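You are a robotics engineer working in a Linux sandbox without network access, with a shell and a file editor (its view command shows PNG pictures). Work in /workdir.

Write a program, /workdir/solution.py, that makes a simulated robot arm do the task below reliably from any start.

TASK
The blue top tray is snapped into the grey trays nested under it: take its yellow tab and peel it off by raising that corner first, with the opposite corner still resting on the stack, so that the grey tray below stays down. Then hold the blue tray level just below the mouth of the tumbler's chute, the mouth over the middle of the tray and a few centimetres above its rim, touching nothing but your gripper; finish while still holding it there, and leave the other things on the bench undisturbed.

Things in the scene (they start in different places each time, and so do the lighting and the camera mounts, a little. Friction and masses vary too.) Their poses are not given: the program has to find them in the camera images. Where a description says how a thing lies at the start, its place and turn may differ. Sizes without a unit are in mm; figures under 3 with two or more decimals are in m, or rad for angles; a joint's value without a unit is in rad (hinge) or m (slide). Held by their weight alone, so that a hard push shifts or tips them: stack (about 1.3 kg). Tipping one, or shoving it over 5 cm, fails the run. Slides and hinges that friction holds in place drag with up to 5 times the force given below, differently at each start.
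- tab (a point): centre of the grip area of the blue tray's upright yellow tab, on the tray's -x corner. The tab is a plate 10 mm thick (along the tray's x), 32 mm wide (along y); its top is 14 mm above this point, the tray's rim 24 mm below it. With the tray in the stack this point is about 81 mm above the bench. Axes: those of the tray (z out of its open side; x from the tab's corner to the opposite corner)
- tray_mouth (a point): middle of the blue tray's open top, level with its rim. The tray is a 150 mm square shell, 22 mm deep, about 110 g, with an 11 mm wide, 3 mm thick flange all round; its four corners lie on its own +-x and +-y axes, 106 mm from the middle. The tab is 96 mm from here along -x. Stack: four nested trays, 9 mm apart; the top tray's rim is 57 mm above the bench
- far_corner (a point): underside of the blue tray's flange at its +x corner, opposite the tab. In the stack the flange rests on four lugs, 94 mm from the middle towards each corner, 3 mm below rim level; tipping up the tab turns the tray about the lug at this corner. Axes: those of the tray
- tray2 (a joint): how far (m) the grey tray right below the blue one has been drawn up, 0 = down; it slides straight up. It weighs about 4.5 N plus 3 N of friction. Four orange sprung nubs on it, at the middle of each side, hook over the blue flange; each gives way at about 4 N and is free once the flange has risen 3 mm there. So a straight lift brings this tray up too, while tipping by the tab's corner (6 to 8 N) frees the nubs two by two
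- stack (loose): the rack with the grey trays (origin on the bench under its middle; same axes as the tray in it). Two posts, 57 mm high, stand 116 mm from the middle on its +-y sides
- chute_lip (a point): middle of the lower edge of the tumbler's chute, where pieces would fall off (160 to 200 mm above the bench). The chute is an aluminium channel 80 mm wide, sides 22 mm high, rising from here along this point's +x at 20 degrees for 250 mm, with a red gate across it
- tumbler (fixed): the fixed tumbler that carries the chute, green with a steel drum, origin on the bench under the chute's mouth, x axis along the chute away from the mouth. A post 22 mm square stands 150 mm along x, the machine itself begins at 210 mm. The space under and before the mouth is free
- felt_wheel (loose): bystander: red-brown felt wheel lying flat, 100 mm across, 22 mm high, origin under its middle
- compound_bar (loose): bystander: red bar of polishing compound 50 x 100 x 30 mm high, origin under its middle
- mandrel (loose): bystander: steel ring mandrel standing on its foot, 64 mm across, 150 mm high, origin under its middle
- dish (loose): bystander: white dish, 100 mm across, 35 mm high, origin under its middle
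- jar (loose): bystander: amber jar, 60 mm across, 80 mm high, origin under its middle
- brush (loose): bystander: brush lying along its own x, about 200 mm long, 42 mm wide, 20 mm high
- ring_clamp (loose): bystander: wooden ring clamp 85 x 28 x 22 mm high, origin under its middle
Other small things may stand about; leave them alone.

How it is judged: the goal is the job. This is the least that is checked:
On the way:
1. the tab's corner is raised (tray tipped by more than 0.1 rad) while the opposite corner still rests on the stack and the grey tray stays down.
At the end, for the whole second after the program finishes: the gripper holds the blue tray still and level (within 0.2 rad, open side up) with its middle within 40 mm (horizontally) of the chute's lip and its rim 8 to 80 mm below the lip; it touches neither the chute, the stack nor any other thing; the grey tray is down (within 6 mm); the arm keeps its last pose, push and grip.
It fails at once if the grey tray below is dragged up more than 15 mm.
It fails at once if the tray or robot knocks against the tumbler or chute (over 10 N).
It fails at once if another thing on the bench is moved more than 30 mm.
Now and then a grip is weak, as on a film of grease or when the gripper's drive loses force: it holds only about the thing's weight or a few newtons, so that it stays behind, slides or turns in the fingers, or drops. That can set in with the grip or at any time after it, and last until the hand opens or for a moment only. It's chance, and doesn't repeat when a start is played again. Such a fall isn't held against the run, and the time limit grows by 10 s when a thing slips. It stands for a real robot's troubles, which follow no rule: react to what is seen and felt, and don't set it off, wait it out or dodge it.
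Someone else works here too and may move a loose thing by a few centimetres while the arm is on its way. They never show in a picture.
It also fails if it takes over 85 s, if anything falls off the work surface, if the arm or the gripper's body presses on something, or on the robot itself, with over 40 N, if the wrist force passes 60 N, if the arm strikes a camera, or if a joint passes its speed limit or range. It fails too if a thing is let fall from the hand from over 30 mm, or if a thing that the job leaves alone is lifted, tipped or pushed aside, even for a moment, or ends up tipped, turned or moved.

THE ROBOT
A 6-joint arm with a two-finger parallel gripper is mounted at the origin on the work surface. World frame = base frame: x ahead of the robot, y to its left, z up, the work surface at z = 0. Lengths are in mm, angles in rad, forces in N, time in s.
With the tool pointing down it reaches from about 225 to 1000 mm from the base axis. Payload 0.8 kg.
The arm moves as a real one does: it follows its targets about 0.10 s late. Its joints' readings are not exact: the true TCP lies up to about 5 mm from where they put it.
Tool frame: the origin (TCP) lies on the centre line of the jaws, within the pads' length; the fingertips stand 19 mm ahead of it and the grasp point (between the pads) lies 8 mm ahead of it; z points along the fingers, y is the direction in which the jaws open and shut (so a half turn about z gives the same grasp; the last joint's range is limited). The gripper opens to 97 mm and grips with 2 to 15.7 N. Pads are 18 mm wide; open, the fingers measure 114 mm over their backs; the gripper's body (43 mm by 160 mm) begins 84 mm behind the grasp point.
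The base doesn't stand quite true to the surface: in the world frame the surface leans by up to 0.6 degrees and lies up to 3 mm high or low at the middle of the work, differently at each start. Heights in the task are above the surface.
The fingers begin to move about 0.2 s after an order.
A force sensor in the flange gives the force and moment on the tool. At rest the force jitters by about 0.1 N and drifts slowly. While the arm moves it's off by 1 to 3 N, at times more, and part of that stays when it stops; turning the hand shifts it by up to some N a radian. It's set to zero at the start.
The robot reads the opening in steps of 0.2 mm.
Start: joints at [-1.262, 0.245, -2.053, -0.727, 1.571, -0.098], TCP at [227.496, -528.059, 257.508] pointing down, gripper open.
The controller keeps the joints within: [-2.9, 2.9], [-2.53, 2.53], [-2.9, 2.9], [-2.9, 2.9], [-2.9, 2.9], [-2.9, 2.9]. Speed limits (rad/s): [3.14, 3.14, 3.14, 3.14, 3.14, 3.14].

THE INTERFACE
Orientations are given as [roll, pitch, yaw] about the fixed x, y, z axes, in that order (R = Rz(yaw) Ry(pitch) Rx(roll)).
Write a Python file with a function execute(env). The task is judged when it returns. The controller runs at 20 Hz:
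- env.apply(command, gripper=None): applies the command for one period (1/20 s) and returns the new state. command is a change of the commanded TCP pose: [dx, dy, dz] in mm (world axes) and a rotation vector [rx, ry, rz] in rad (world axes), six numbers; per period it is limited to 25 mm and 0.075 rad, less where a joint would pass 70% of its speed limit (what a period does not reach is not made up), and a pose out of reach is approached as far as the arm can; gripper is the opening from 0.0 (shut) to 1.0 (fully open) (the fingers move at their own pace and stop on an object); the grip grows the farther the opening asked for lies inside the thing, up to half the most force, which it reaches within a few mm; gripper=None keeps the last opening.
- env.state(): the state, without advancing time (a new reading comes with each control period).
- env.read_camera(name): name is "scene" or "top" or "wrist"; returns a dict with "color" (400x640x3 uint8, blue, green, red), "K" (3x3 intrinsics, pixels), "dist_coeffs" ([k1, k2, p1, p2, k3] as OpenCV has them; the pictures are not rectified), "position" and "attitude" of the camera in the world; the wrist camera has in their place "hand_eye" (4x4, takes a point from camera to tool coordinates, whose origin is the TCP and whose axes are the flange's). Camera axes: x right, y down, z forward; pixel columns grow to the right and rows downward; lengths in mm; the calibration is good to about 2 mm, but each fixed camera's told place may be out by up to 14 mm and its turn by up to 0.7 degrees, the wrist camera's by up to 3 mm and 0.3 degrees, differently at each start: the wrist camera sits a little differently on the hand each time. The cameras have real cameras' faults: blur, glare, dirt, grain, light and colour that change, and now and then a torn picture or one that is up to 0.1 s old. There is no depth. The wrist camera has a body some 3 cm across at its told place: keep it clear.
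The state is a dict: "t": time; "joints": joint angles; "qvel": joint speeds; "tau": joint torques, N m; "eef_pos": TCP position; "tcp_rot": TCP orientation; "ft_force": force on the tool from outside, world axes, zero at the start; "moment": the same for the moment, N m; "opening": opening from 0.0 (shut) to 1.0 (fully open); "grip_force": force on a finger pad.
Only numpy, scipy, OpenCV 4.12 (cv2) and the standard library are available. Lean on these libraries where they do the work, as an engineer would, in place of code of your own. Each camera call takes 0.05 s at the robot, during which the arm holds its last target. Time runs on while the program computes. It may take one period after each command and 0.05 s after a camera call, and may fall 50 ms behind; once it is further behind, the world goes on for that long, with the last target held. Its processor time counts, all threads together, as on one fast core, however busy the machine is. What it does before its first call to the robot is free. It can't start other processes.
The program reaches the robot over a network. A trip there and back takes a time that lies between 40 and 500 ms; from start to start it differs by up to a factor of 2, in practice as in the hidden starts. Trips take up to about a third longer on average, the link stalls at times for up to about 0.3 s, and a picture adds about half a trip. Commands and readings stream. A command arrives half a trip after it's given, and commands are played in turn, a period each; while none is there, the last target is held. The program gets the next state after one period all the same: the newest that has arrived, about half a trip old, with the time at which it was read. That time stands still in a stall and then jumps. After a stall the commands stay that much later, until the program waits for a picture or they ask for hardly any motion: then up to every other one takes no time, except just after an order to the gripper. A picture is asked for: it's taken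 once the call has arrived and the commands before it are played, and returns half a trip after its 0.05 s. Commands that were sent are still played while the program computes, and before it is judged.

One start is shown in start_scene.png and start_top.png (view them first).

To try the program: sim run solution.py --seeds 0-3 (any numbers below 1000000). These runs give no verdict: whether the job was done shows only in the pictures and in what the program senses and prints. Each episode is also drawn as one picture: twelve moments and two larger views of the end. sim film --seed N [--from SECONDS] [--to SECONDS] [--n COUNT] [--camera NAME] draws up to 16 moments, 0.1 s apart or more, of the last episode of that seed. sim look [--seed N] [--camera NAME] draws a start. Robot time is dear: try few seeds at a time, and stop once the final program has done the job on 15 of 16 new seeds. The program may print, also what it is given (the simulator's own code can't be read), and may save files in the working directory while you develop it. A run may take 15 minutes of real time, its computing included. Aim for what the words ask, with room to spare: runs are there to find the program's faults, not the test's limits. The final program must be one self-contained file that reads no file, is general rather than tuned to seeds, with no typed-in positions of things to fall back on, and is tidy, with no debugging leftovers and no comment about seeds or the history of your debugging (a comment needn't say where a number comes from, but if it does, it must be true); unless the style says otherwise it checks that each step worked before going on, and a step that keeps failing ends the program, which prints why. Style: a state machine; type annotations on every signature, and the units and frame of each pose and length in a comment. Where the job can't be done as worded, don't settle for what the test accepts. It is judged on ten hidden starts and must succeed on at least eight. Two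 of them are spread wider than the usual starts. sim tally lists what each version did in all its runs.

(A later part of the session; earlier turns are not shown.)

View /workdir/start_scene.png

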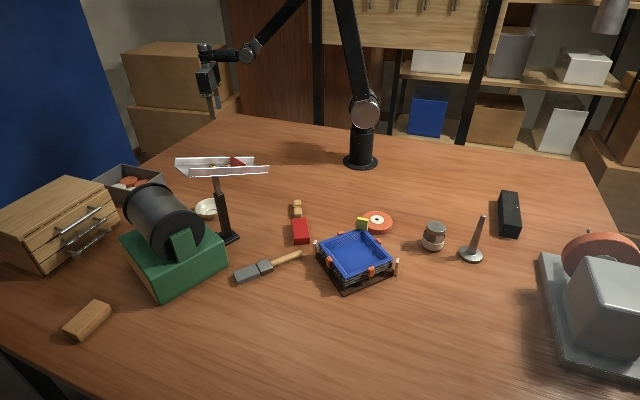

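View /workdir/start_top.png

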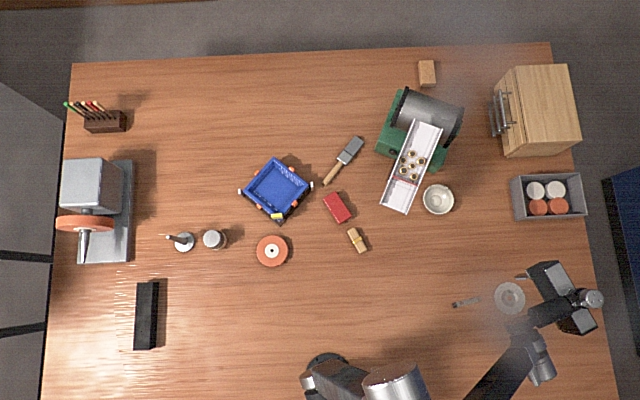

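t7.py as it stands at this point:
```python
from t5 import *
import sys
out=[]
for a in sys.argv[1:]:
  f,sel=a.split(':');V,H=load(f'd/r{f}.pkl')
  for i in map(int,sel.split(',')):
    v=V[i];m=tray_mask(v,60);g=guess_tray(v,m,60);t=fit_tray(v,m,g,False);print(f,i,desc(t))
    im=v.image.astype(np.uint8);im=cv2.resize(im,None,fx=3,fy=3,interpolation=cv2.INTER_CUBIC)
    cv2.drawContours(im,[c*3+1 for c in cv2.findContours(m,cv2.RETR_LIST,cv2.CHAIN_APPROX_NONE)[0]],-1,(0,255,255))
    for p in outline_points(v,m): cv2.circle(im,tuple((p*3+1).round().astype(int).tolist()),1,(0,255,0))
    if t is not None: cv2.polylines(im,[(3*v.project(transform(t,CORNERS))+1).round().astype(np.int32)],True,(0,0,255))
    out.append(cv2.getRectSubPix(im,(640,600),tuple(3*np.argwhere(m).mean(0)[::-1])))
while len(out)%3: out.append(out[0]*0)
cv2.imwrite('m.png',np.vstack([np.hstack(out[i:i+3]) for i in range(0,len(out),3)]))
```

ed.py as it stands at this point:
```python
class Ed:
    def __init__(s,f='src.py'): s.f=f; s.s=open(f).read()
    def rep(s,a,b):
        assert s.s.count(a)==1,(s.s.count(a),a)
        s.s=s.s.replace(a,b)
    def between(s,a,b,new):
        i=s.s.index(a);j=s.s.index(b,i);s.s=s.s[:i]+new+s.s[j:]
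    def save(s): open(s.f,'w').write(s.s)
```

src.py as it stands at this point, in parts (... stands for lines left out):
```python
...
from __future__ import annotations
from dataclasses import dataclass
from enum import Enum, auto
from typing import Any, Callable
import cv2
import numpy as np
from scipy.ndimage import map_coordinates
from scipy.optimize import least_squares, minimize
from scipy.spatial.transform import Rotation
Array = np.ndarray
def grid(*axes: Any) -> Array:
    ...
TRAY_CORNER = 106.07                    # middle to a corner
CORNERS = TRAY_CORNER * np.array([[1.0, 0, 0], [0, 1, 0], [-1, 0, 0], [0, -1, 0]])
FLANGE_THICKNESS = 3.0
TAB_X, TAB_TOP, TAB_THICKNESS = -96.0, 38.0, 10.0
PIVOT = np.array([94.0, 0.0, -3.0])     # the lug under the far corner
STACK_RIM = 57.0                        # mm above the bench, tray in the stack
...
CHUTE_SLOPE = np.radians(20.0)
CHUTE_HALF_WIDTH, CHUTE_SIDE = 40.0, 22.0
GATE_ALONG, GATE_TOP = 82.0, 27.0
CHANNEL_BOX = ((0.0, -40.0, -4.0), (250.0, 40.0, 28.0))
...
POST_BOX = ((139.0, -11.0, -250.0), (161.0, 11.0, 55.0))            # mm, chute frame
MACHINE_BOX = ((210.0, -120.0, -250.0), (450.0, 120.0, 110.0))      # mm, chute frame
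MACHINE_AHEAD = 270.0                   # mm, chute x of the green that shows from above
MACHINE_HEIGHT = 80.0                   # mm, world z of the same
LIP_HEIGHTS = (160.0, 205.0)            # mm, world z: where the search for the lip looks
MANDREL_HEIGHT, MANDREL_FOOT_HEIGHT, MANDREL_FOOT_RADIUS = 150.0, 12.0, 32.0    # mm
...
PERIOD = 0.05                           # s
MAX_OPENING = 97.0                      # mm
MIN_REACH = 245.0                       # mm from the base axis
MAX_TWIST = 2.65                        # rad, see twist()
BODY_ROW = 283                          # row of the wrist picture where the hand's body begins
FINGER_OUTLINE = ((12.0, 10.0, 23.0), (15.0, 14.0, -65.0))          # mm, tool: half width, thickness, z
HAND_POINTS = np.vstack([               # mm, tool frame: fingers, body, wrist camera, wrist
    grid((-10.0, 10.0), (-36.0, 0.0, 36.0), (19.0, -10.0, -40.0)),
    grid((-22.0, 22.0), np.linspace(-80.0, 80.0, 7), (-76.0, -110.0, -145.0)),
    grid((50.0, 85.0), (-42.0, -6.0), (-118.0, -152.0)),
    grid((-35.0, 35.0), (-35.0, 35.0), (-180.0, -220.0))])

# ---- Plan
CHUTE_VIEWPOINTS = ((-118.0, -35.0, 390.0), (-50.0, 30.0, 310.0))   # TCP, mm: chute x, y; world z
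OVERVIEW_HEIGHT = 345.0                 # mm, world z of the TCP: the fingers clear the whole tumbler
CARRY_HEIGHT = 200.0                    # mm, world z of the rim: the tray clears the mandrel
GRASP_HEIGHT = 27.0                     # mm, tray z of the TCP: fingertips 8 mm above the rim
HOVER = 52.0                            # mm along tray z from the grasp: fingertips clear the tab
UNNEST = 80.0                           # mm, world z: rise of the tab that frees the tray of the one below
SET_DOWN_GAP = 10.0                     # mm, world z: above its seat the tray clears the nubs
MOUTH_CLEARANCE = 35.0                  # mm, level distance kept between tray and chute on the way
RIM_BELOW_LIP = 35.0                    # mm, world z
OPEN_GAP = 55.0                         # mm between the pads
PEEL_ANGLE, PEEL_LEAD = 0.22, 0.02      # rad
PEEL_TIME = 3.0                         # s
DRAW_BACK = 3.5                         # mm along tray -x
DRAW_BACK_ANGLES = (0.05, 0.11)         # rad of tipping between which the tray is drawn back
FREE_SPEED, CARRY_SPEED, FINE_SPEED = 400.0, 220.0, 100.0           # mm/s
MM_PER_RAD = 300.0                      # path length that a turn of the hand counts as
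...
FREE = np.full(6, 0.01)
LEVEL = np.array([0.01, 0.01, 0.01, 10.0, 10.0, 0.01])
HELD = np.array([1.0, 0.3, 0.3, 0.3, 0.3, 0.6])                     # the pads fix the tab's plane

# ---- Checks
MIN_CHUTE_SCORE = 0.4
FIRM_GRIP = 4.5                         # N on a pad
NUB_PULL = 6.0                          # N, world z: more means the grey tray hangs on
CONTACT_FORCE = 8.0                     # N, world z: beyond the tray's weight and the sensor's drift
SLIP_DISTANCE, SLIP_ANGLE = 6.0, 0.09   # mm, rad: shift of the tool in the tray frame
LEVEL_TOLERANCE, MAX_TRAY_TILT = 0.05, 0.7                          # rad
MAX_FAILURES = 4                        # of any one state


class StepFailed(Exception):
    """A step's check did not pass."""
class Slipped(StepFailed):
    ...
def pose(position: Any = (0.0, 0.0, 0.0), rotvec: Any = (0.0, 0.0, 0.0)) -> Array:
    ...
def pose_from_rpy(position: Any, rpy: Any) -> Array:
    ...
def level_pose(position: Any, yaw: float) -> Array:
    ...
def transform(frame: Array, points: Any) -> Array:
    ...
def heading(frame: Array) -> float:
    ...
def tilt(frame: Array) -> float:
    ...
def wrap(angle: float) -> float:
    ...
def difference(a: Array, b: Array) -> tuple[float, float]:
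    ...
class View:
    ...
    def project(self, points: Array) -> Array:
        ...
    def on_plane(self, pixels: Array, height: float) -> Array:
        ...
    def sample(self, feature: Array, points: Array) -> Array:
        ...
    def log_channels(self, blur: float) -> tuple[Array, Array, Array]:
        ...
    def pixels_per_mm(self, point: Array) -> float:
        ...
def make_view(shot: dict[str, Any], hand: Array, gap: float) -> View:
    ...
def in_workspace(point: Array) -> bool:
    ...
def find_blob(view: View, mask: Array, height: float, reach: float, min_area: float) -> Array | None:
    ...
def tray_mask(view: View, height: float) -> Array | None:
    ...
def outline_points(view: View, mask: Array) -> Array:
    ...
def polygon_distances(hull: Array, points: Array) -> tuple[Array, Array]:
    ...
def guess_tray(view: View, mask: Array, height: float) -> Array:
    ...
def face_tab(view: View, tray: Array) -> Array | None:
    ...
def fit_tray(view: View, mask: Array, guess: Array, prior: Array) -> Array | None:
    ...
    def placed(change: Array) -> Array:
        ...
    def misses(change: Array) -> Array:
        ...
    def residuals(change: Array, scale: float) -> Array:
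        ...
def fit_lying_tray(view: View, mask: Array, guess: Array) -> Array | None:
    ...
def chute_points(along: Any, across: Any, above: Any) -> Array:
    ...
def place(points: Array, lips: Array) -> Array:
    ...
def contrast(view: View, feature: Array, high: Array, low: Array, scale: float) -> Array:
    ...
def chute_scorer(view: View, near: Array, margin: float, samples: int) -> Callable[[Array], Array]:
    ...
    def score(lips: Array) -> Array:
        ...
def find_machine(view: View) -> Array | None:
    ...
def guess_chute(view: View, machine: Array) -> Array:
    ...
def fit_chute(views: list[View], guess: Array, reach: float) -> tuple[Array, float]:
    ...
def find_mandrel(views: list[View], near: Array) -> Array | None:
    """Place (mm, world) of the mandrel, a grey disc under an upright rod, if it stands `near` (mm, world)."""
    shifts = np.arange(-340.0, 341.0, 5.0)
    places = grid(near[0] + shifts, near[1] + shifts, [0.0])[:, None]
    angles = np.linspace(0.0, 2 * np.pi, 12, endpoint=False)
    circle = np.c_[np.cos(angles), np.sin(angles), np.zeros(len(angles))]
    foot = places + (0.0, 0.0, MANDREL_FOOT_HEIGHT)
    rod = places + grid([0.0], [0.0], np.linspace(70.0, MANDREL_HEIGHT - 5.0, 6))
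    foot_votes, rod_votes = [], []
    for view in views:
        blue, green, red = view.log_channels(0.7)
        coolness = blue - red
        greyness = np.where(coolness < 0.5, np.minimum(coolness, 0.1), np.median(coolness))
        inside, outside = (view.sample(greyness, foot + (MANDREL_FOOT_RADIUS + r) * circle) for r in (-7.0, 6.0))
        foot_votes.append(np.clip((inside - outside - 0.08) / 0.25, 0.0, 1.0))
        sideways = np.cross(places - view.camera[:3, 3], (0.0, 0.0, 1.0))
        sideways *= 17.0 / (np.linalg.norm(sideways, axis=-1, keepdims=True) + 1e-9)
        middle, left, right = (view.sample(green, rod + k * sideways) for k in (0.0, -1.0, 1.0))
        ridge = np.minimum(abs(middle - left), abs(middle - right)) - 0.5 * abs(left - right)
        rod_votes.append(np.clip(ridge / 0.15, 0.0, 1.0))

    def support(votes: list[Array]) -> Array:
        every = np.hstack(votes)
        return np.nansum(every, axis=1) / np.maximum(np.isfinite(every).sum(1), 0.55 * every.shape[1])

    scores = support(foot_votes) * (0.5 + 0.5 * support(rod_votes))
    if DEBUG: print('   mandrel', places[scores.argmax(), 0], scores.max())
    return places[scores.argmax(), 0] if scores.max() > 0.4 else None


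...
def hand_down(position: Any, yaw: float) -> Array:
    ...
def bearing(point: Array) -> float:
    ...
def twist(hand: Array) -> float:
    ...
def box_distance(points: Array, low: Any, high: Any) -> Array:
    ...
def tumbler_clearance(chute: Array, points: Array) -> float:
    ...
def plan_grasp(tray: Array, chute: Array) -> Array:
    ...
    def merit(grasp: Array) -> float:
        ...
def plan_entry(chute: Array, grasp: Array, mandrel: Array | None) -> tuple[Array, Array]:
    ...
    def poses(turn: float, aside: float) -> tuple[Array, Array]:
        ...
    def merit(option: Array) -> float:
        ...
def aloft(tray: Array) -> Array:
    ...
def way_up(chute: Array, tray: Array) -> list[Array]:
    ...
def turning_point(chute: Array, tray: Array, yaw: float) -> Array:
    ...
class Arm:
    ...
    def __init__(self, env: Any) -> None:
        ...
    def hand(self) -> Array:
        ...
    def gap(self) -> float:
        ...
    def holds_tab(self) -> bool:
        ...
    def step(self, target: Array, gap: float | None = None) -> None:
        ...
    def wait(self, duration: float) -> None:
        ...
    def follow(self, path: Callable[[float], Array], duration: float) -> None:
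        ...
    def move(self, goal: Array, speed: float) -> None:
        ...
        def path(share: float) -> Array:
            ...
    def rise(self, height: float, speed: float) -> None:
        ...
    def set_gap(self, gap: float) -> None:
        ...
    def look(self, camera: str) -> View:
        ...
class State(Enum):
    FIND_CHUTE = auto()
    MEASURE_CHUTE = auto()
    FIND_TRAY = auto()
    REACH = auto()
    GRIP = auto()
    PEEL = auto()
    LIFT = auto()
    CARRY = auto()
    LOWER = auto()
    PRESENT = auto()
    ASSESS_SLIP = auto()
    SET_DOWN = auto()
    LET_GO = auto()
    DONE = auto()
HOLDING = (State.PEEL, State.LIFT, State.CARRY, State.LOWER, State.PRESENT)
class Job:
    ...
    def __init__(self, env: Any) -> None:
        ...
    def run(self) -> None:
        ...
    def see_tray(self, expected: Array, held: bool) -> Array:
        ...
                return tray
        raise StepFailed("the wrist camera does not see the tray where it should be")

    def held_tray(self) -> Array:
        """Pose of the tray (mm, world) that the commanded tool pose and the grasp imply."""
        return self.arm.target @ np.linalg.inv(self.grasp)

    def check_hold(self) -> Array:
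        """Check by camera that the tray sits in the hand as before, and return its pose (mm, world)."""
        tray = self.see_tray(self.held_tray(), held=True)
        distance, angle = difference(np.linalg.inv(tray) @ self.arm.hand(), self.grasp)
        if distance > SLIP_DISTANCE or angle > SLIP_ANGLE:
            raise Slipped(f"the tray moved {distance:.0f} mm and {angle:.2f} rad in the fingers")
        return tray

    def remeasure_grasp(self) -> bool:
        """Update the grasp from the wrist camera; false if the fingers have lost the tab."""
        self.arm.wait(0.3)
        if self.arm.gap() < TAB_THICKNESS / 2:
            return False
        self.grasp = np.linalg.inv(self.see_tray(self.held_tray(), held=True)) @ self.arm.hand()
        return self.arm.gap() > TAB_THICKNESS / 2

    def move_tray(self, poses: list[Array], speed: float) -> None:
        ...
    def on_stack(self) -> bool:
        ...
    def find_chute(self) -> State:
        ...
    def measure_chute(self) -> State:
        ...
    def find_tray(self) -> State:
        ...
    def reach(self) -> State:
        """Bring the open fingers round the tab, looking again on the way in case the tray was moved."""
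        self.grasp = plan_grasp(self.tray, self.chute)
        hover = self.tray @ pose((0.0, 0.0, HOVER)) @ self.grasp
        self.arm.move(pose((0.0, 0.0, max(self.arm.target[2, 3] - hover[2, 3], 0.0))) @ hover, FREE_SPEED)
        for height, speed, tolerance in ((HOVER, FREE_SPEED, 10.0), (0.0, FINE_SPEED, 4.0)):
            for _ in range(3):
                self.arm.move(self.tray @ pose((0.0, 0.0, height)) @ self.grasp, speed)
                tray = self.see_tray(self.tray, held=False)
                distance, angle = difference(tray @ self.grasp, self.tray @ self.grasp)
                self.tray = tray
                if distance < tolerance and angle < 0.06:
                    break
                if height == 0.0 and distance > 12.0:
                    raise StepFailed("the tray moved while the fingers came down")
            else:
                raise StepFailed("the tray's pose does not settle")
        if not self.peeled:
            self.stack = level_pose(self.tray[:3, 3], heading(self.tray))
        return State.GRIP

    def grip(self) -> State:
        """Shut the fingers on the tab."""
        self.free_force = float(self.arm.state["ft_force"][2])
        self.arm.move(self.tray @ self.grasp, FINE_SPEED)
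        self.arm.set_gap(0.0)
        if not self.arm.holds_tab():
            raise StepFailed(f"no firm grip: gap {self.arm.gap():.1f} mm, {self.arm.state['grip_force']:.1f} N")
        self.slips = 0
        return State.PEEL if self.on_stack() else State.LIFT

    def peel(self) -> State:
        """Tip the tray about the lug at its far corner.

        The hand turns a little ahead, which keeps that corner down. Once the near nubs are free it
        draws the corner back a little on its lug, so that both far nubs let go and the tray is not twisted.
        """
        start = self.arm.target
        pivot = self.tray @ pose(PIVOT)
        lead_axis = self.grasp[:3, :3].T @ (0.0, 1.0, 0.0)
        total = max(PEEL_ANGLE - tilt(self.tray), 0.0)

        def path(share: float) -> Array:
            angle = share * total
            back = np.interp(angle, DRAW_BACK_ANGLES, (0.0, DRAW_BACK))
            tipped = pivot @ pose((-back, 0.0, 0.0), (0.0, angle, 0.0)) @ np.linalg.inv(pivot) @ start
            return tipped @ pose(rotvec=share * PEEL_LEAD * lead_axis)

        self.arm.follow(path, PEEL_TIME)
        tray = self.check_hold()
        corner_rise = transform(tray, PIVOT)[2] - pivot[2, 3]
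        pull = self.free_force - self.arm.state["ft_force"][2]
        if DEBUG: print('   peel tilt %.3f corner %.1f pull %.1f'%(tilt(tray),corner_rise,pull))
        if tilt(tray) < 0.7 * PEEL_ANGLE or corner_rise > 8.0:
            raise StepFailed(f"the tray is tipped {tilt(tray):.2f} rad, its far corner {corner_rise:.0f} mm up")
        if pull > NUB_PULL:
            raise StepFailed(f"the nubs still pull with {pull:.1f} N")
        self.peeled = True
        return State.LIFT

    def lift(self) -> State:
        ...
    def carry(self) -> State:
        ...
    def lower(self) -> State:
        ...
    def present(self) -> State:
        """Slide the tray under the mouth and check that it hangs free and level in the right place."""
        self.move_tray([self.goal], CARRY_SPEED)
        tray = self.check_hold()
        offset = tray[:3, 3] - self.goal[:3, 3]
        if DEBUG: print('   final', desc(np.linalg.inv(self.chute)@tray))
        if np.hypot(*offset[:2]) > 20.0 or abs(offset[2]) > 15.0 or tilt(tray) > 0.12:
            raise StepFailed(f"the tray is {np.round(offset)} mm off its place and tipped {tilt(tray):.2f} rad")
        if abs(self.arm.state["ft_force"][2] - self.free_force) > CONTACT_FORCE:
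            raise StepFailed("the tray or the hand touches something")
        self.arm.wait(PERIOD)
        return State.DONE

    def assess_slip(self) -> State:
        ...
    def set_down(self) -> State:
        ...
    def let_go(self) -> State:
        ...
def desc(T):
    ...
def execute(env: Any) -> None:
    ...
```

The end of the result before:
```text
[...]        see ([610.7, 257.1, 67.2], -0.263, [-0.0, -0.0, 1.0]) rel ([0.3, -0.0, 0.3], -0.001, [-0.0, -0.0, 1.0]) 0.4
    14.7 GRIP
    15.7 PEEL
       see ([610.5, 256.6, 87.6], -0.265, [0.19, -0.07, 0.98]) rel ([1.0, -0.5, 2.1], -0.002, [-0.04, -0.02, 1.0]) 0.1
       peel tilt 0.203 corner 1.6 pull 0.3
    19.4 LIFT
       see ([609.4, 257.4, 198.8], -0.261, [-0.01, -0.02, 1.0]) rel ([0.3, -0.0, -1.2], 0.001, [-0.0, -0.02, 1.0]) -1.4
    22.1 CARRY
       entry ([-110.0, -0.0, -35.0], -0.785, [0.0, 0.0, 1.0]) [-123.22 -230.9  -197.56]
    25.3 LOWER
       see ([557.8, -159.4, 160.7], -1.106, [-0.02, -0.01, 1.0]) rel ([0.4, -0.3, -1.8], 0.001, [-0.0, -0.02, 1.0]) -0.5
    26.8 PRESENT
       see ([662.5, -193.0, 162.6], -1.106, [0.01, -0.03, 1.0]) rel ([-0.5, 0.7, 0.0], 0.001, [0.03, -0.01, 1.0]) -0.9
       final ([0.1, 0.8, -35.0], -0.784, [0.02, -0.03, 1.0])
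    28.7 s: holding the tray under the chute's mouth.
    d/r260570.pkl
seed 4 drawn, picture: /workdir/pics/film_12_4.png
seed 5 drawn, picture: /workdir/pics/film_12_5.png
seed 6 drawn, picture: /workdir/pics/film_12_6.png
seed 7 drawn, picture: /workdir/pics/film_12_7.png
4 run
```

```bash
cd /workdir; cat > pl.py <<'E'
import sys,pickle,numpy as np,cv2
from scipy.spatial.transform import Rotation as R
np.set_printoptions(precision=2,suppress=True,linewidth=200)
log,sh=pickle.load(open(f'd/r{sys.argv[1]}.pkl','rb'));psi=float(sys.argv[2]);Rz=R.from_euler('z',-psi)
L=[s for c,g,s in log if float(sys.argv[3])<s['t']<float(sys.argv[4])];a=L[0]
for s in L[::2]:
    print('%.2f'%s['t'],'p',Rz.apply(s['eef_pos']-a['eef_pos']),'r',100*Rz.apply((R.from_euler('xyz',s['tcp_rot'])*R.from_euler('xyz',a['tcp_rot']).inv()).as_rotvec()),'F',Rz.apply(s['ft_force']-a['ft_force']),'M',Rz.apply(s['moment']-a['moment']),'%.1f %.1f'%(s['opening']*97,s['grip_force']))
E
python3 pl.py 281876 -0.578 16.6 17.8;echo; python3 pl.py 281876 -0.578 23.5 27.3; echo; python3 pl.py 286025 -0.49 15.5 19.5; python3 t7.py 286025:6,7,9,10 281876:9,10
```

View /workdir/m.png

```text
16.62 p [0. 0. 0.] r [0. 0. 0.] F [0. 0. 0.] M [0. 0. 0.] 51.8 0.0
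16.74 p [-0. -0. -0.] r [-0.  0.  0.] F [-0.08  0.37  0.04] M [-0.  0. -0.] 35.3 0.0
16.82 p [-0.  0.  0.] r [-0. -0.  0.] F [-0.05  0.07  0.31] M [-0.  0. -0.] 24.2 0.0
16.91 p [-0.17  0.05 -0.07] r [0.02 0.05 0.  ] F [-4.88 -0.8   5.1 ] M [-0.11  0.99 -0.02] 10.7 2.9
17.03 p [-0.24  0.05 -0.05] r [ 0.01 -0.01  0.01] F [-1.13 -0.03  2.66] M [ 0.01  0.19 -0.05] 10.0 7.8
17.12 p [-0.25  0.03 -0.08] r [ 0.01 -0.    0.01] F [-0.7  -0.26  0.82] M [ 0.03 -0.02 -0.05] 10.0 6.2
17.22 p [-0.26  0.   -0.09] r [-0.01 -0.    0.01] F [-0.59  0.08  0.44] M [ 0.03  0.04 -0.04] 10.2 3.6
17.32 p [-0.25  0.   -0.09] r [-0.01 -0.    0.01] F [-0.25  0.15  0.46] M [ 0.03  0.04 -0.03] 10.2 3.6
17.44 p [-0.26 -0.   -0.1 ] r [-0.01  0.    0.01] F [-0.45  0.21  0.46] M [ 0.04 -0.   -0.04] 10.2 3.6
17.53 p [-0.88 -0.22 -0.6 ] r [-0.12  0.33  0.01] F [-0.14  0.66  0.47] M [ 0.01 -0.11 -0.02] 10.2 3.6
17.63 p [-1.15 -0.31 -0.81] r [-0.17  0.48  0.01] F [0.61 0.18 0.26] M [ 0.01 -0.12 -0.01] 10.2 3.6
17.73 p [-1.28 -0.34 -0.92] r [-0.19  0.54  0.02] F [0.44 0.58 0.05] M [ 0.02 -0.13 -0.01] 10.2 3.6

23.54 p [0. 0. 0.] r [0. 0. 0.] F [0. 0. 0.] M [0. 0. 0.] 54.9 0.0
23.65 p [0.01 0.   0.  ] r [ 0. -0. -0.] F [-0.04  0.03 -0.  ] M [-0.   -0.01 -0.  ] 43.6 0.0
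23.76 p [ 0.01 -0.    0.01] r [ 0. -0. -0.] F [0.03 0.11 0.17] M [ 0.   -0.01 -0.01] 28.0 0.0
23.86 p [0.01 0.   0.  ] r [ 0. -0.  0.] F [0.03 0.12 0.15] M [-0.   -0.   -0.01] 13.0 0.0
23.95 p [-0.2  -0.02 -0.04] r [ 0.02 -0.01  0.  ] F [-2.09  0.16  2.58] M [ 0.01  0.26 -0.03] 10.0 7.8
24.05 p [-0.2  -0.02 -0.04] r [ 0.02 -0.01 -0.  ] F [-2.46  0.23  2.87] M [ 0.01  0.31 -0.03] 10.0 7.8
24.15 p [-0.2  -0.01 -0.09] r [ 0.02 -0.01 -0.  ] F [-5.  -0.8  8.6] M [-0.14  0.77 -0.03] 10.0 7.8
24.26 p [-0.2  -0.01 -0.09] r [ 0.02 -0.01  0.  ] F [-5.02 -0.81  8.61] M [-0.15  0.78 -0.03] 10.0 7.8
24.34 p [-0.2  -0.01 -0.1 ] r [ 0.02 -0.01  0.04] F [-4.77 -0.89  8.68] M [-0.15  0.78 -0.04] 10.0 7.8
24.43 p [-0.22 -0.02 -0.12] r [0.   0.04 0.06] F [-1.25  0.29  9.91] M [ 0.04  0.19 -0.04] 10.0 7.8
24.52 p [-0.22 -0.02 -0.21] r [-0.05  0.24  0.1 ] F [-1.41  0.49 16.29] M [ 0.08  0.11 -0.04] 10.0 7.8
24.63 p [-0.17 -0.02 -0.69] r [-0.26  0.92  0.15] F [ 0.28  0.52 14.47] M [ 0.04 -0.18 -0.04] 10.2 7.9
24.73 p [-0.28 -0.1  -0.64] r [-0.34  1.68  0.17] F [2.44 1.48 8.84] M [ 0.16 -0.62 -0.02] 10.2 7.9
24.85 p [-1.43 -0.6  -0.63] r [-0.48  3.06  0.19] F [2.48 0.84 5.19] M [ 0.15 -0.61  0.01] 10.6 8.1
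24.94 p [-2.35 -0.97 -0.48] r [-0.59  4.29  0.18] F [ 3.54  0.31 -2.64] M [ 0.16 -0.87  0.02] 10.7 8.0
25.05 p [-3.75 -1.43  0.56] r [-0.65  5.84  0.13] F [ 2.76  0.42 -7.13] M [ 0.14 -0.73  0.03] 10.9 7.9
25.15 p [-3.14 -1.04  3.82] r [-0.46  6.67  0.07] F [-2.43  0.47 -3.01] M [-0.01  0.2  -0.01] 10.7 7.7
25.23 p [-1.82 -0.34  7.36] r [-0.19  7.1   0.07] F [-2.99  1.27 -0.57] M [ 0.19  0.41 -0.05] 10.6 7.7
25.35 p [-0.32 -0.08 11.53] r [-0.14  7.91  0.06] F [-2.77  0.04 -1.31] M [ 0.02  0.42 -0.05] 10.4 7.8
25.43 p [ 0.18 -0.03 13.56] r [-0.1   8.62  0.04] F [-3.56 -0.22 -1.51] M [ 0.02  0.44 -0.05] 10.2 7.8
25.54 p [ 0.84 -0.02 16.45] r [-0.08  9.79  0.  ] F [-1.27 -0.3  -1.22] M [ 0.09  0.08 -0.09] 10.2 7.8
25.65 p [ 1.79  0.11 19.3 ] r [-0.04 10.85 -0.01] F [-0.58 -0.13 -1.16] M [ 0.06 -0.   -0.09] 10.2 7.9
25.75 p [ 2.33  0.16 21.6 ] r [-0.01 11.96 -0.02] F [-0.19 -0.56 -0.77] M [ 0.08 -0.17 -0.1 ] 10.2 7.9
25.82 p [ 2.43  0.2  22.93] r [ 0.   12.94  0.  ] F [ 0.32  0.37 -1.08] M [ 0.12 -0.14 -0.11] 10.2 7.9
25.95 p [ 2.59  0.18 25.05] r [-0.04 14.54  0.05] F [-0.26  0.36 -0.51] M [ 0.12 -0.1  -0.07] 10.2 7.9
26.05 p [ 3.02  0.17 26.88] r [-0.07 15.73  0.06] F [-0.32  0.84 -1.01] M [ 0.09 -0.12 -0.07] 10.2 7.9
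26.15 p [ 3.53  0.16 28.63] r [-0.08 16.79  0.06] F [-0.11  1.29 -0.65] M [ 0.07 -0.16 -0.06] 10.4 7.9
26.23 p [ 3.98  0.13 30.06] r [-0.09 17.69  0.05] F [-0.25  0.62 -1.06] M [ 0.06 -0.19 -0.05] 10.4 7.9
26.35 p [ 4.65  0.12 32.08] r [-0.09 18.89  0.04] F [-1.    0.68 -1.67] M [ 0.07 -0.18 -0.06] 10.4 7.9
26.44 p [ 5.17  0.1  33.57] r [-0.09 19.77  0.04] F [-0.22  0.17 -1.03] M [ 0.05 -0.21 -0.06] 10.4 8.0
26.54 p [ 5.71  0.08 35.04] r [-0.1  20.66  0.03] F [-0.11 -0.04 -1.21] M [ 0.02 -0.24 -0.05] 10.4 8.0
26.65 p [ 6.24  0.06 36.48] r [-0.1  21.53  0.03] F [ 0.26  0.37 -1.4 ] M [ 0.02 -0.26 -0.05] 10.4 8.0
26.76 p [ 6.71  0.05 37.72] r [-0.1  22.29  0.02] F [ 0.38  0.48 -1.58] M [ 0.02 -0.29 -0.06] 10.4 8.0
26.85 p [ 7.05  0.05 38.62] r [-0.11 22.83  0.02] F [ 0.06  0.56 -1.47] M [ 0.01 -0.32 -0.06] 10.4 8.0
26.94 p [ 7.33  0.05 39.34] r [-0.11 23.27  0.02] F [ 0.12  0.32 -1.57] M [ 0.01 -0.33 -0.06] 10.4 8.0
27.04 p [ 7.55  0.06 39.92] r [-0.1  23.63  0.02] F [ 0.26  0.25 -1.3 ] M [-0.   -0.35 -0.06] 10.4 8.0
27.15 p [ 7.69  0.08 40.3 ] r [-0.1  23.87  0.02] F [ 0.46  0.63 -0.98] M [ 0.01 -0.38 -0.05] 10.4 8.0
27.26 p [ 7.71  0.09 40.4 ] r [-0.1  23.94  0.03] F [ 0.88  0.65 -0.79] M [ 0.   -0.42 -0.05] 10.4 8.0

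15.51 p [0. 0. 0.] r [0. 0. 0.] F [0. 0. 0.] M [0. 0. 0.] 55.1 0.0
15.60 p [-0.   -0.   -0.01] r [-0.  0. -0.] F [-0.21  0.35 -0.09] M [-0.  0. -0.] 52.6 0.0
15.70 p [ 0.  0. -0.] r [-0. -0. -0.] F [-0.01 -0.13  0.01] M [ 0. -0. -0.] 40.1 0.0
15.81 p [ 0.   -0.   -0.01] r [-0.  0. -0.] F [-0.23 -0.06  0.4 ] M [-0.  0. -0.] 24.2 0.0
15.91 p [-0.8   0.72 -0.04] r [0.36 0.31 0.03] F [-7.15  2.24  1.05] M [0.34 0.66 0.03] 10.0 9.1
15.98 p [-0.43  0.55 -0.08] r [0.27 0.21 0.01] F [-2.47 -1.37  6.22] M [-0.2   0.35  0.06] 10.0 7.8
16.10 p [-0.43  0.55 -0.09] r [0.28 0.22 0.01] F [-2.54 -1.31  6.4 ] M [-0.19  0.4   0.06] 10.0 7.8
16.18 p [-0.43  0.56 -0.09] r [0.28 0.22 0.01] F [-2.68 -1.21  6.35] M [-0.19  0.4   0.06] 10.0 7.8
16.31 p [-0.43  0.55 -0.09] r [0.28 0.22 0.01] F [-2.41 -1.23  6.16] M [-0.2   0.4   0.06] 10.0 7.8
16.39 p [-0.44  0.56 -0.08] r [0.28 0.22 0.01] F [-2.63 -1.1   6.21] M [-0.19  0.4   0.06] 10.0 7.8
16.51 p [-0.44  0.56 -0.14] r [0.23 0.29 0.01] F [-1.92 -0.51 10.37] M [-0.11  0.29  0.07] 10.0 7.8
16.60 p [-0.42  0.64 -0.36] r [0.07 0.55 0.01] F [-2.84 -1.97 16.26] M [-0.43  0.5   0.02] 10.2 7.8
16.70 p [-0.4   0.75 -0.59] r [-0.22  1.01 -0.  ] F [-0.83 -2.8  14.29] M [-0.5   0.06  0.04] 10.2 7.9
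16.81 p [-0.72  0.99 -0.5 ] r [-0.39  1.88  0.06] F [ 1.57 -1.23  5.84] M [-0.05 -0.48  0.05] 10.4 8.0
16.91 p [-1.83  0.6  -0.41] r [-0.54  3.08  0.18] F [ 1.73  0.98 -0.33] M [ 0.2  -0.5   0.04] 10.4 8.1
17.01 p [-1.91 -0.44  0.83] r [-0.73  4.11  0.18] F [ 2.79  1.41 -4.47] M [ 0.24 -0.65  0.1 ] 10.6 7.9
17.11 p [-1.48 -0.46  3.47] r [-0.45  5.02  0.08] F [-1.01  0.66 -2.79] M [0.13 0.08 0.07] 10.4 7.9
17.21 p [-0.5  -0.22  6.61] r [-0.21  5.76  0.05] F [-1.62  0.63 -2.07] M [0.21 0.25 0.05] 10.4 7.8
17.31 p [0.71 0.4  9.77] r [ 0.04  6.5  -0.01] F [-2.89  0.14  0.42] M [0.21 0.48 0.01] 10.2 7.8
17.39 p [ 1.15  0.17 11.7 ] r [-0.    7.27 -0.03] F [-3.43 -0.15  0.11] M [0.11 0.42 0.05] 10.2 7.8
17.50 p [ 1.64  0.12 14.1 ] r [ 0.02  8.36 -0.08] F [-2.49  0.22 -0.03] M [0.14 0.34 0.04] 10.2 7.8
17.61 p [ 2.31  0.13 16.62] r [ 0.02  9.43 -0.16] F [-1.23  0.01 -0.38] M [ 0.15  0.05 -0.02] 10.2 7.9
17.71 p [ 2.94  0.26 18.99] r [ 0.07 10.46 -0.18] F [ 0.25 -0.48 -0.44] M [ 0.06 -0.11 -0.  ] 10.2 7.9
17.78 p [ 3.23  0.36 20.68] r [ 0.1  11.31 -0.19] F [ 1.04  0.24 -0.97] M [ 0.07 -0.27  0.  ] 10.2 7.9
17.90 p [ 3.21  0.31 22.8 ] r [ 0.1  12.83 -0.14] F [ 1.68 -0.31 -0.85] M [ 0.11 -0.29  0.03] 10.2 7.9
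18.00 p [ 3.42  0.36 24.65] r [ 0.1  14.09 -0.1 ] F [ 1.57  0.49 -0.66] M [ 0.16 -0.3   0.05] 10.2 7.9
18.12 p [ 3.86  0.39 26.85] r [ 0.1  15.49 -0.06] F [1.23 0.42 0.08] M [ 0.15 -0.26  0.06] 10.2 7.9
18.20 p [ 4.21  0.35 28.38] r [ 0.08 16.45 -0.05] F [ 0.69 -0.08  0.99] M [ 0.12 -0.21  0.07] 10.2 7.9
18.30 p [ 4.76  0.35 30.2 ] r [ 0.08 17.55 -0.05] F [ 0.52  0.61 -0.06] M [ 0.17 -0.25  0.07] 10.2 8.0
18.41 p [ 5.37  0.33 32.07] r [ 0.08 18.69 -0.05] F [1.09 0.52 0.72] M [ 0.15 -0.25  0.09] 10.4 8.0
18.49 p [ 5.83  0.31 33.41] r [ 0.08 19.51 -0.05] F [1.77 0.41 0.29] M [ 0.15 -0.26  0.09] 10.4 8.0
18.60 p [ 6.42  0.31 35.03] r [ 0.08 20.46 -0.06] F [1.62 1.14 0.5 ] M [ 0.17 -0.25  0.08] 10.4 8.0
18.72 p [ 6.95  0.24 36.48] r [ 0.06 21.39 -0.06] F [1.32 0.72 0.48] M [ 0.16 -0.29  0.1 ] 10.4 8.0
18.80 p [ 7.33  0.23 37.48] r [ 0.06 21.99 -0.07] F [1.55 0.36 0.33] M [ 0.13 -0.32  0.14] 10.4 8.0
18.91 p [ 7.77  0.21 38.6 ] r [ 0.06 22.67 -0.07] F [1.31 0.75 0.91] M [ 0.14 -0.3   0.11] 10.4 8.0
18.99 p [ 8.05  0.2  39.31] r [ 0.06 23.1  -0.07] F [1.51 0.25 0.2 ] M [ 0.13 -0.31  0.13] 10.4 8.1
19.08 p [ 8.29  0.19 39.92] r [ 0.06 23.47 -0.07] F [1.63 0.02 0.32] M [ 0.12 -0.33  0.14] 10.4 8.1
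19.20 p [ 8.5   0.19 40.43] r [ 0.06 23.78 -0.08] F [1.27 0.48 0.68] M [ 0.12 -0.31  0.11] 10.4 8.1
286025 6 (array([556.8,  92.9,  59.6]), 1.087, array([-0.02, -0.02,  1.  ]))
286025 7 (array([560.6,  92.2,  79.5]), 1.053, array([ 0.14, -0.17,  0.97]))
286025 9 (array([559.3,  94.4,  66.3]), 1.084, array([-0.04, -0.07,  1.  ]))
286025 10 (array([559.7,  94.6,  67.7]), 1.084, array([-0.05, -0.07,  1.  ]))
281876 9 (array([ 622. , -152.7,   61.8]), 0.996, array([-0.01, -0.  ,  1.  ]))
281876 10 (array([ 623.6, -151.3,   82.7]), 0.979, array([ 0.13, -0.17,  0.98]))
```

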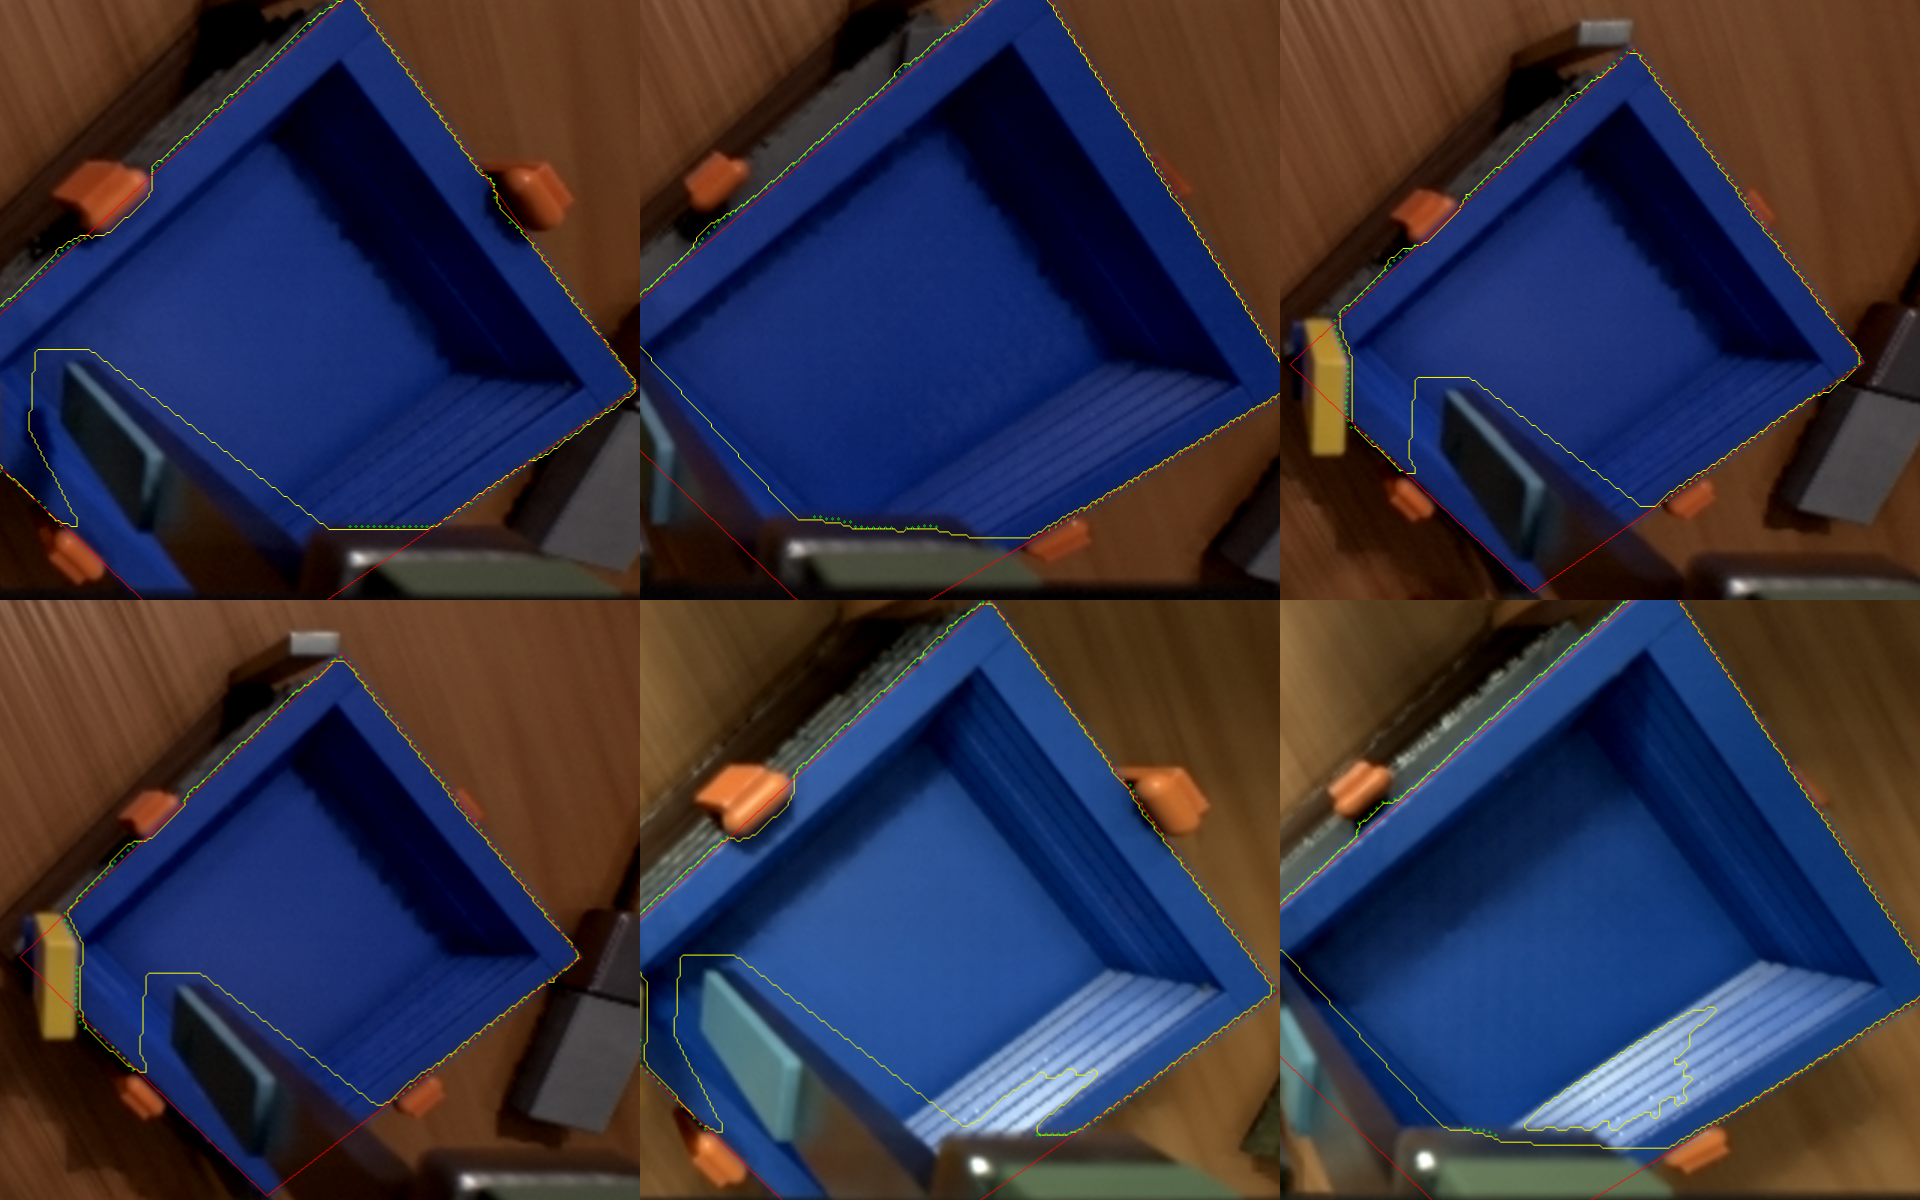

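```bash
cd /workdir; python3 - <<'E'
from ed import *
e=Ed()
e.rep("((HOVER, FREE_SPEED, 10.0), (0.0, FINE_SPEED, 4.0))","((HOVER, FREE_SPEED, 10.0), (-DIP, FINE_SPEED, 4.0))")
e.rep("if height == 0.0 and distance","if height < HOVER and distance")
e.rep('''"""Shut the fingers on the tab."""''','''"""Come up to the grasp, so that the joints need not reverse when the peel begins, and shut the fingers."""''')
e.rep("UNNEST = 80.0 ","DIP = 6.0                               # mm along tray z that the open fingers go beyond the grasp\nUNNEST = 80.0 ")
e.between("    def check_hold(","    def remeasure_grasp",'''    def check_hold(self, max_turn: float = SLIP_ANGLE) -> Array:
        """Check by camera that the tray sits in the hand as before, to within max_turn (rad).

        Updates the grasp and returns the tray's pose (mm, world).
        """
        tray = self.see_tray(self.held_tray(), held=True)
        grasp = np.linalg.inv(tray) @ self.arm.hand()
        distance, angle = difference(grasp, self.grasp)
        if distance > SLIP_DISTANCE or angle > max_turn:
            raise Slipped(f"the tray moved {distance:.0f} mm and {angle:.2f} rad in the fingers")
        self.grasp = grasp
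        return tray

''')
e.rep("PEEL_ANGLE - tilt(self.tray)","PEEL_ANGLE - tab_rise(self.tray)")
e.rep("        tray = self.check_hold()\n        corner","        tray = self.check_hold(max_turn=PEEL_ROLL)\n        corner")
e.rep("%(tilt(tray),corner_rise","%(tab_rise(tray),corner_rise")
e.rep("if tilt(tray) < 0.7 * PEEL","if tab_rise(tray) < 0.7 * PEEL")
e.rep("tipped {tilt(tray):.2f} rad, its far","tipped {tab_rise(tray):.2f} rad, its far")
e.rep("def wrap(",'''def tab_rise(tray: Array) -> float:
    """Angle (rad) by which a tray (pose in mm, world) is tipped with its tab's corner up."""
    return float(np.arcsin(-tray[2, 0]))


def wrap(''')
e.rep("SLIP_DISTANCE, SLIP","PEEL_ROLL = 0.18                        # rad that the last nub may turn the tab between the pads\nSLIP_DISTANCE, SLIP")
e.rep("scores.max() > 0.4 ","scores.max() > 0.45 ")
e.save()
E
cat src.py logw.py > dev.py; sim run dev.py --seeds 5,8,9,11,20 | grep -v "^    [0-9.]* [A-Z_]*$" | cut -c1-170
```

```text
seed 5: ran (31.12 s, 0.98 s of it while the program computed)
  peaks (forces smoothed over 0.04 s; joint_speed as a share of its limit): {'wrist_N': 5.44, 'joint_speed': 0.29}
  printed:
       rough [ 614.89 -172.71  211.55   -0.24] 0.7785767316818237
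       lip [ 637.58 -185.26  182.61   -0.23] 0.7560529708862305
       lip [ 639.78 -184.83  177.28   -0.22] 0.7458568215370178
       mandrel [714.78  -9.83   0.  ] 0.438461566664851
    [-0.35 -0.33 -0.3   0.39]
       over ([558.0, 90.5, 63.0], -0.486, [-0.0, -0.0, 1.0])
       see ([557.5, 93.3, 59.6], -0.49, [0.0, -0.0, 1.0]) rel ([-1.8, 2.2, -3.4], -0.004, [0.0, -0.0, 1.0]) 0.4
       see ([558.2, 93.0, 59.5], -0.492, [0.0, -0.0, 1.0]) rel ([0.8, 0.0, -0.1], -0.002, [0.0, -0.0, 1.0]) 0.3
       see ([558.5, 90.9, 81.2], -0.487, [0.2, -0.07, 0.98]) rel ([2.0, -1.7, 3.7], 0.004, [-0.03, 0.03, 1.0]) 0.6
       peel tilt 0.209 corner 2.4 pull -0.3
       see ([558.3, 91.0, 198.4], -0.49, [0.03, -0.01, 1.0]) rel ([0.1, -0.3, -1.6], -0.003, [0.03, 0.01, 1.0]) -1.4
       entry ([-110.0, 0.0, -35.0], -0.785, [0.0, 0.0, 1.0]) False
       see ([532.7, -160.9, 143.0], -1.009, [0.0, -0.0, 1.0]) rel ([0.4, -0.0, 0.7], -0.001, [0.0, 0.0, 1.0]) -1.0
       see ([639.9, -185.0, 142.0], -1.003, [-0.01, -0.02, 1.0]) rel ([0.2, 0.0, -0.3], 0.005, [0.01, -0.02, 1.0]) -1.4
       final ([0.1, -0.1, -35.3], -0.781, [-0.0, -0.02, 1.0])
    29.5 s: holding the tray under the chute's mouth.
    d/r286025.pkl
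seed 8: ran (32.08 s, 1.03 s of it while the program computed)
  peaks (forces smoothed over 0.04 s; joint_speed as a share of its limit): {'wrist_N': 5.92, 'joint_speed': 0.33}
  printed:
       rough [586.78 217.48 274.36  -0.34] 0.8098083138465881
       lip [606.12 241.63 215.74  -0.34] 0.7408229112625122
       lip [608.2  242.17 210.68  -0.34] 0.716189980506897
       mandrel [398.2  452.17   0.  ] 0.8787878787878788
    [-0.14 -0.32 -0.33  0.5 ]
       over ([588.1, -161.7, 64.9], 0.257, [-0.0, 0.0, 1.0])
       see ([585.2, -160.3, 60.8], 0.258, [0.0, 0.0, 1.0]) rel ([-2.5, 2.1, -4.1], 0.001, [0.0, 0.0, 1.0]) -0.1
       see ([585.9, -160.5, 61.3], 0.258, [0.0, 0.0, 1.0]) rel ([0.7, -0.4, 0.5], 0.001, [0.0, 0.0, 1.0]) 0.3
       see ([585.4, -161.0, 83.1], 0.256, [0.21, 0.06, 0.98]) rel ([0.1, -0.3, 3.2], -0.003, [-0.02, 0.01, 1.0]) 1.4
       peel tilt 0.217 corner 1.7 pull -1.1
       see ([584.7, -160.9, 198.1], 0.253, [0.02, 0.02, 1.0]) rel ([-0.6, -0.3, -1.9], -0.002, [0.03, 0.01, 1.0]) -1.2
       entry ([-126.9, -0.0, -35.0], 0.524, [0.0, 0.0, 1.0]) [-267.53  128.95 -210.68]
       see ([488.9, 283.8, 176.3], 0.188, [0.0, 0.0, 1.0]) rel ([0.4, -0.3, 0.6], 0.0, [0.0, 0.0, 1.0]) -0.7
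       see ([608.3, 241.4, 176.0], 0.186, [-0.0, 0.01, 1.0]) rel ([-0.0, -0.8, 0.4], -0.001, [0.0, 0.01, 1.0]) -0.7
       final ([0.4, -0.7, -34.6], 0.523, [-0.0, 0.01, 1.0])
    30.6 s: holding the tray under the chute's mouth.
    d/r312056.pkl
seed 9: ran (52.79 s, 1.02 s of it while the program computed)
  peaks (forces smoothed over 0.04 s; joint_speed as a share of its limit): {'wrist_N': 0.96, 'joint_speed': 0.42}
  printed:
       rough [ 647.61 -161.48  252.83    0.11] 0.7641034126281738
       lip [ 660.99 -182.16  205.24    0.12] 0.7173724174499512
       lip [ 661.92 -180.88  201.34    0.12] 0.7018774747848511
       mandrel [ 531.92 -470.88    0.  ] 0.9158754284381606
    [-0.23 -0.2  -0.2   0.35]
       over ([564.7, 315.4, 63.9], 0.476, [-0.0, 0.0, 1.0])
       see ([548.8, 322.6, 67.2], 0.403, [-0.09, 0.13, 0.99]) rel ([-10.8, 13.7, 3.3], -0.073, [-0.02, 0.16, 0.99]) -0.6
       see ([564.2, 318.7, 60.6], 0.473, [-0.0, -0.0, 1.0]) rel ([12.4, -8.5, -8.4], 0.075, [0.03, -0.15, 0.99]) -0.7
       weak fit 128 102 [10 11 31 50]
       see ([548.2, 324.1, 67.4], 0.389, [-0.1, 0.15, 0.98]) rel ([-11.8, 12.1, 6.7], -0.084, [-0.02, 0.19, 0.98]) -0.5
    16.8 s, REACH: the tray's pose does not settle
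    [-0.24 -0.21 -0.23  0.34]
       over ([564.7, 315.5, 63.7], 0.476, [-0.0, 0.0, 1.0])
       see ([548.3, 322.9, 67.0], 0.401, [-0.09, 0.14, 0.99]) rel ([-11.2, 14.1, 3.2], -0.076, [-0.02, 0.16, 0.99]) -0.1
       see ([564.2, 318.9, 59.7], 0.475, [-0.0, -0.0, 1.0]) rel ([12.8, -8.6, -9.1], 0.079, [0.03, -0.16, 0.99]) -0.9
       see ([548.3, 323.9, 67.9], 0.392, [-0.1, 0.15, 0.98]) rel ([-11.8, 11.7, 8.2], -0.083, [-0.02, 0.18, 0.98]) -0.6
    28.2 s, REACH: the tray's pose does not settle
    [-0.23 -0.22 -0.22  0.35]
       over ([564.7, 315.5, 63.8], 0.475, [-0.0, 0.0, 1.0])
       see ([547.7, 322.8, 66.2], 0.399, [-0.09, 0.14, 0.99]) rel ([-11.8, 14.3, 2.4], -0.076, [-0.02, 0.17, 0.99]) -0.5
       see ([563.9, 318.9, 59.9], 0.474, [-0.0, -0.0, 1.0]) rel ([13.2, -8.6, -8.3], 0.079, [0.03, -0.17, 0.99]) -1.0
       weak fit 127 101 [10 11 30 50]
       see ([549.0, 323.8, 67.4], 0.393, [-0.1, 0.14, 0.98]) rel ([-11.1, 11.2, 7.6], -0.081, [-0.02, 0.18, 0.98]) -0.4
    39.8 s, REACH: the tray's pose does not settle
    [-0.23 -0.21 -0.23  0.35]
       over ([564.7, 315.4, 63.7], 0.475, [-0.0, -0.0, 1.0])
       see ([548.6, 322.8, 66.7], 0.402, [-0.09, 0.13, 0.99]) rel ([-11.0, 13.9, 3.0], -0.073, [-0.02, 0.16, 0.99]) 0.6
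       see ([564.0, 318.9, 59.9], 0.475, [-0.0, -0.0, 1.0]) rel ([12.4, -8.3, -8.6], 0.077, [0.03, -0.16, 0.99]) -1.0
       see ([548.5, 324.0, 67.6], 0.392, [-0.1, 0.15, 0.98]) rel ([-11.4, 11.6, 7.7], -0.083, [-0.02, 0.18, 0.98]) -0.8
    51.3 s, REACH: the tray's pose does not settle
    Giving up: REACH failed 4 times.
    d/r299890.pkl
seed 11: ran (44.75 s, 1.16 s of it while the program computed)
  peaks (forces smoothed over 0.04 s; joint_speed as a share of its limit): {'wrist_N': 6.65, 'joint_speed': 0.47}
  printed:
       rough [524.19 -56.97 203.05   1.03] 0.22118619084358215
    0.6 s, FIND_CHUTE: no chute beside the green machine
       rough [545.32 246.22 190.52  -0.64] 0.700319766998291
       lip [537.74 259.31 184.12  -0.64] 0.7661527395248413
       lip [540.25 258.85 179.21  -0.64] 0.7403362989425659
       mandrel [470.25 493.85   0.  ] 0.5985123162711857
    [ 0.11  0.04 -0.14  0.52]
       over ([473.7, -325.4, 63.8], -0.297, [-0.0, 0.0, 1.0])
       see ([472.6, -321.5, 58.6], -0.296, [-0.0, 0.0, 1.0]) rel ([-2.2, 3.4, -5.2], 0.001, [-0.0, -0.0, 1.0]) 0.6
       see ([473.1, -321.6, 58.8], -0.295, [-0.0, -0.0, 1.0]) rel ([0.5, 0.1, 0.2], 0.001, [-0.0, -0.0, 1.0]) 0.1
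    21.9 s, PEEL: gap 4.0 mm, pad force 0.5 N
       see ([470.3, -321.0, 58.9], -0.291, [-0.0, 0.0, 1.0]) rel ([-2.8, -0.3, 0.1], 0.004, [0.0, 0.0, 1.0]) 1.5
       see ([470.7, -320.9, 58.7], -0.291, [-0.0, 0.0, 1.0]) rel ([0.3, 0.3, -0.2], 0.0, [-0.0, -0.0, 1.0]) 0.7
       see ([468.5, -320.9, 80.5], -0.288, [0.21, -0.03, 0.98]) rel ([-1.3, -0.6, 2.9], 0.003, [-0.03, 0.03, 1.0]) 0.6
       peel tilt 0.214 corner 1.9 pull 0.1
       see ([467.7, -320.6, 197.2], -0.291, [0.03, -0.0, 1.0]) rel ([-0.6, -0.4, -2.8], -0.004, [0.03, 0.01, 1.0]) -1.0
       entry ([-110.0, -30.0, -35.0], 0.785, [0.0, 0.0, 1.0]) [-196.57  146.58 -179.21]
       see ([434.3, 300.2, 144.9], 0.145, [0.0, 0.01, 1.0]) rel ([0.1, -0.4, 0.7], -0.0, [0.0, 0.01, 1.0]) -0.5
       see ([540.2, 258.3, 144.2], 0.145, [0.01, 0.02, 1.0]) rel ([-0.2, -0.6, 0.0], 0.0, [0.01, 0.02, 1.0]) -0.8
       final ([0.3, -0.5, -35.0], 0.786, [-0.01, 0.02, 1.0])
    43.3 s: holding the tray under the chute's mouth.
    d/r273445.pkl
seed 20: ran (32.86 s, 1.0 s of it while the program computed)
  peaks (forces smoothed over 0.04 s; joint_speed as a share of its limit): {'wrist_N': 5.53, 'joint_speed': 0.34}
  printed:
       rough [ 597.63 -270.37  304.7     0.64] 0.674870491027832
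       lip [ 631.92 -296.79  210.94    0.61] 0.698498547077179
       lip [ 632.93 -294.17  205.81    0.62] 0.6731307506561279
       mandrel [ 407.93 -414.17    0.  ] 0.6106505182054307
    [-0.23 -0.21 -0.22  0.58]
       over ([568.6, 56.4, 66.0], -0.349, [-0.0, 0.0, 1.0])
       see ([568.8, 57.0, 64.7], -0.347, [-0.0, 0.0, 1.0]) rel ([-0.1, 0.7, -1.3], 0.002, [-0.0, 0.0, 1.0]) 0.6
       see ([569.0, 57.1, 64.8], -0.346, [-0.0, 0.0, 1.0]) rel ([0.2, 0.1, 0.0], 0.001, [-0.0, 0.0, 1.0]) 0.7
       see ([569.4, 57.4, 85.1], -0.348, [0.19, -0.07, 0.98]) rel ([1.5, 0.4, 1.9], -0.002, [-0.04, -0.0, 1.0]) 0.7
       peel tilt 0.200 corner 1.6 pull -0.1
       see ([568.9, 58.1, 196.9], -0.347, [0.04, -0.01, 1.0]) rel ([-0.4, 0.2, -3.1], 0.002, [0.04, -0.0, 1.0]) -1.1
       entry ([-110.0, -90.0, -35.0], -0.785, [0.0, 0.0, 1.0]) [-252.72   34.02 -205.81]
       see ([596.7, -432.1, 171.4], -0.162, [0.0, -0.0, 1.0]) rel ([0.5, -0.5, 0.6], -0.001, [0.0, -0.0, 1.0]) -0.5
       see ([632.9, -293.9, 172.4], -0.159, [0.01, -0.0, 1.0]) rel ([-0.1, 0.2, 1.6], 0.003, [0.01, -0.0, 1.0]) -1.2
       final ([0.1, 0.2, -33.4], -0.783, [0.01, -0.01, 1.0])
    31.3 s: holding the tray under the chute's mouth.
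    d/r300769.pkl
seed 5 drawn, picture: /workdir/pics/film_17_5.png
seed 8 drawn, picture: /workdir/pics/film_17_8.png
seed 9 drawn, picture: /workdir/pics/film_17_9.png
seed 11 drawn, picture: /workdir/pics/film_17_11.png
seed 20 drawn, picture: /workdir/pics/film_17_20.png
5 run
```

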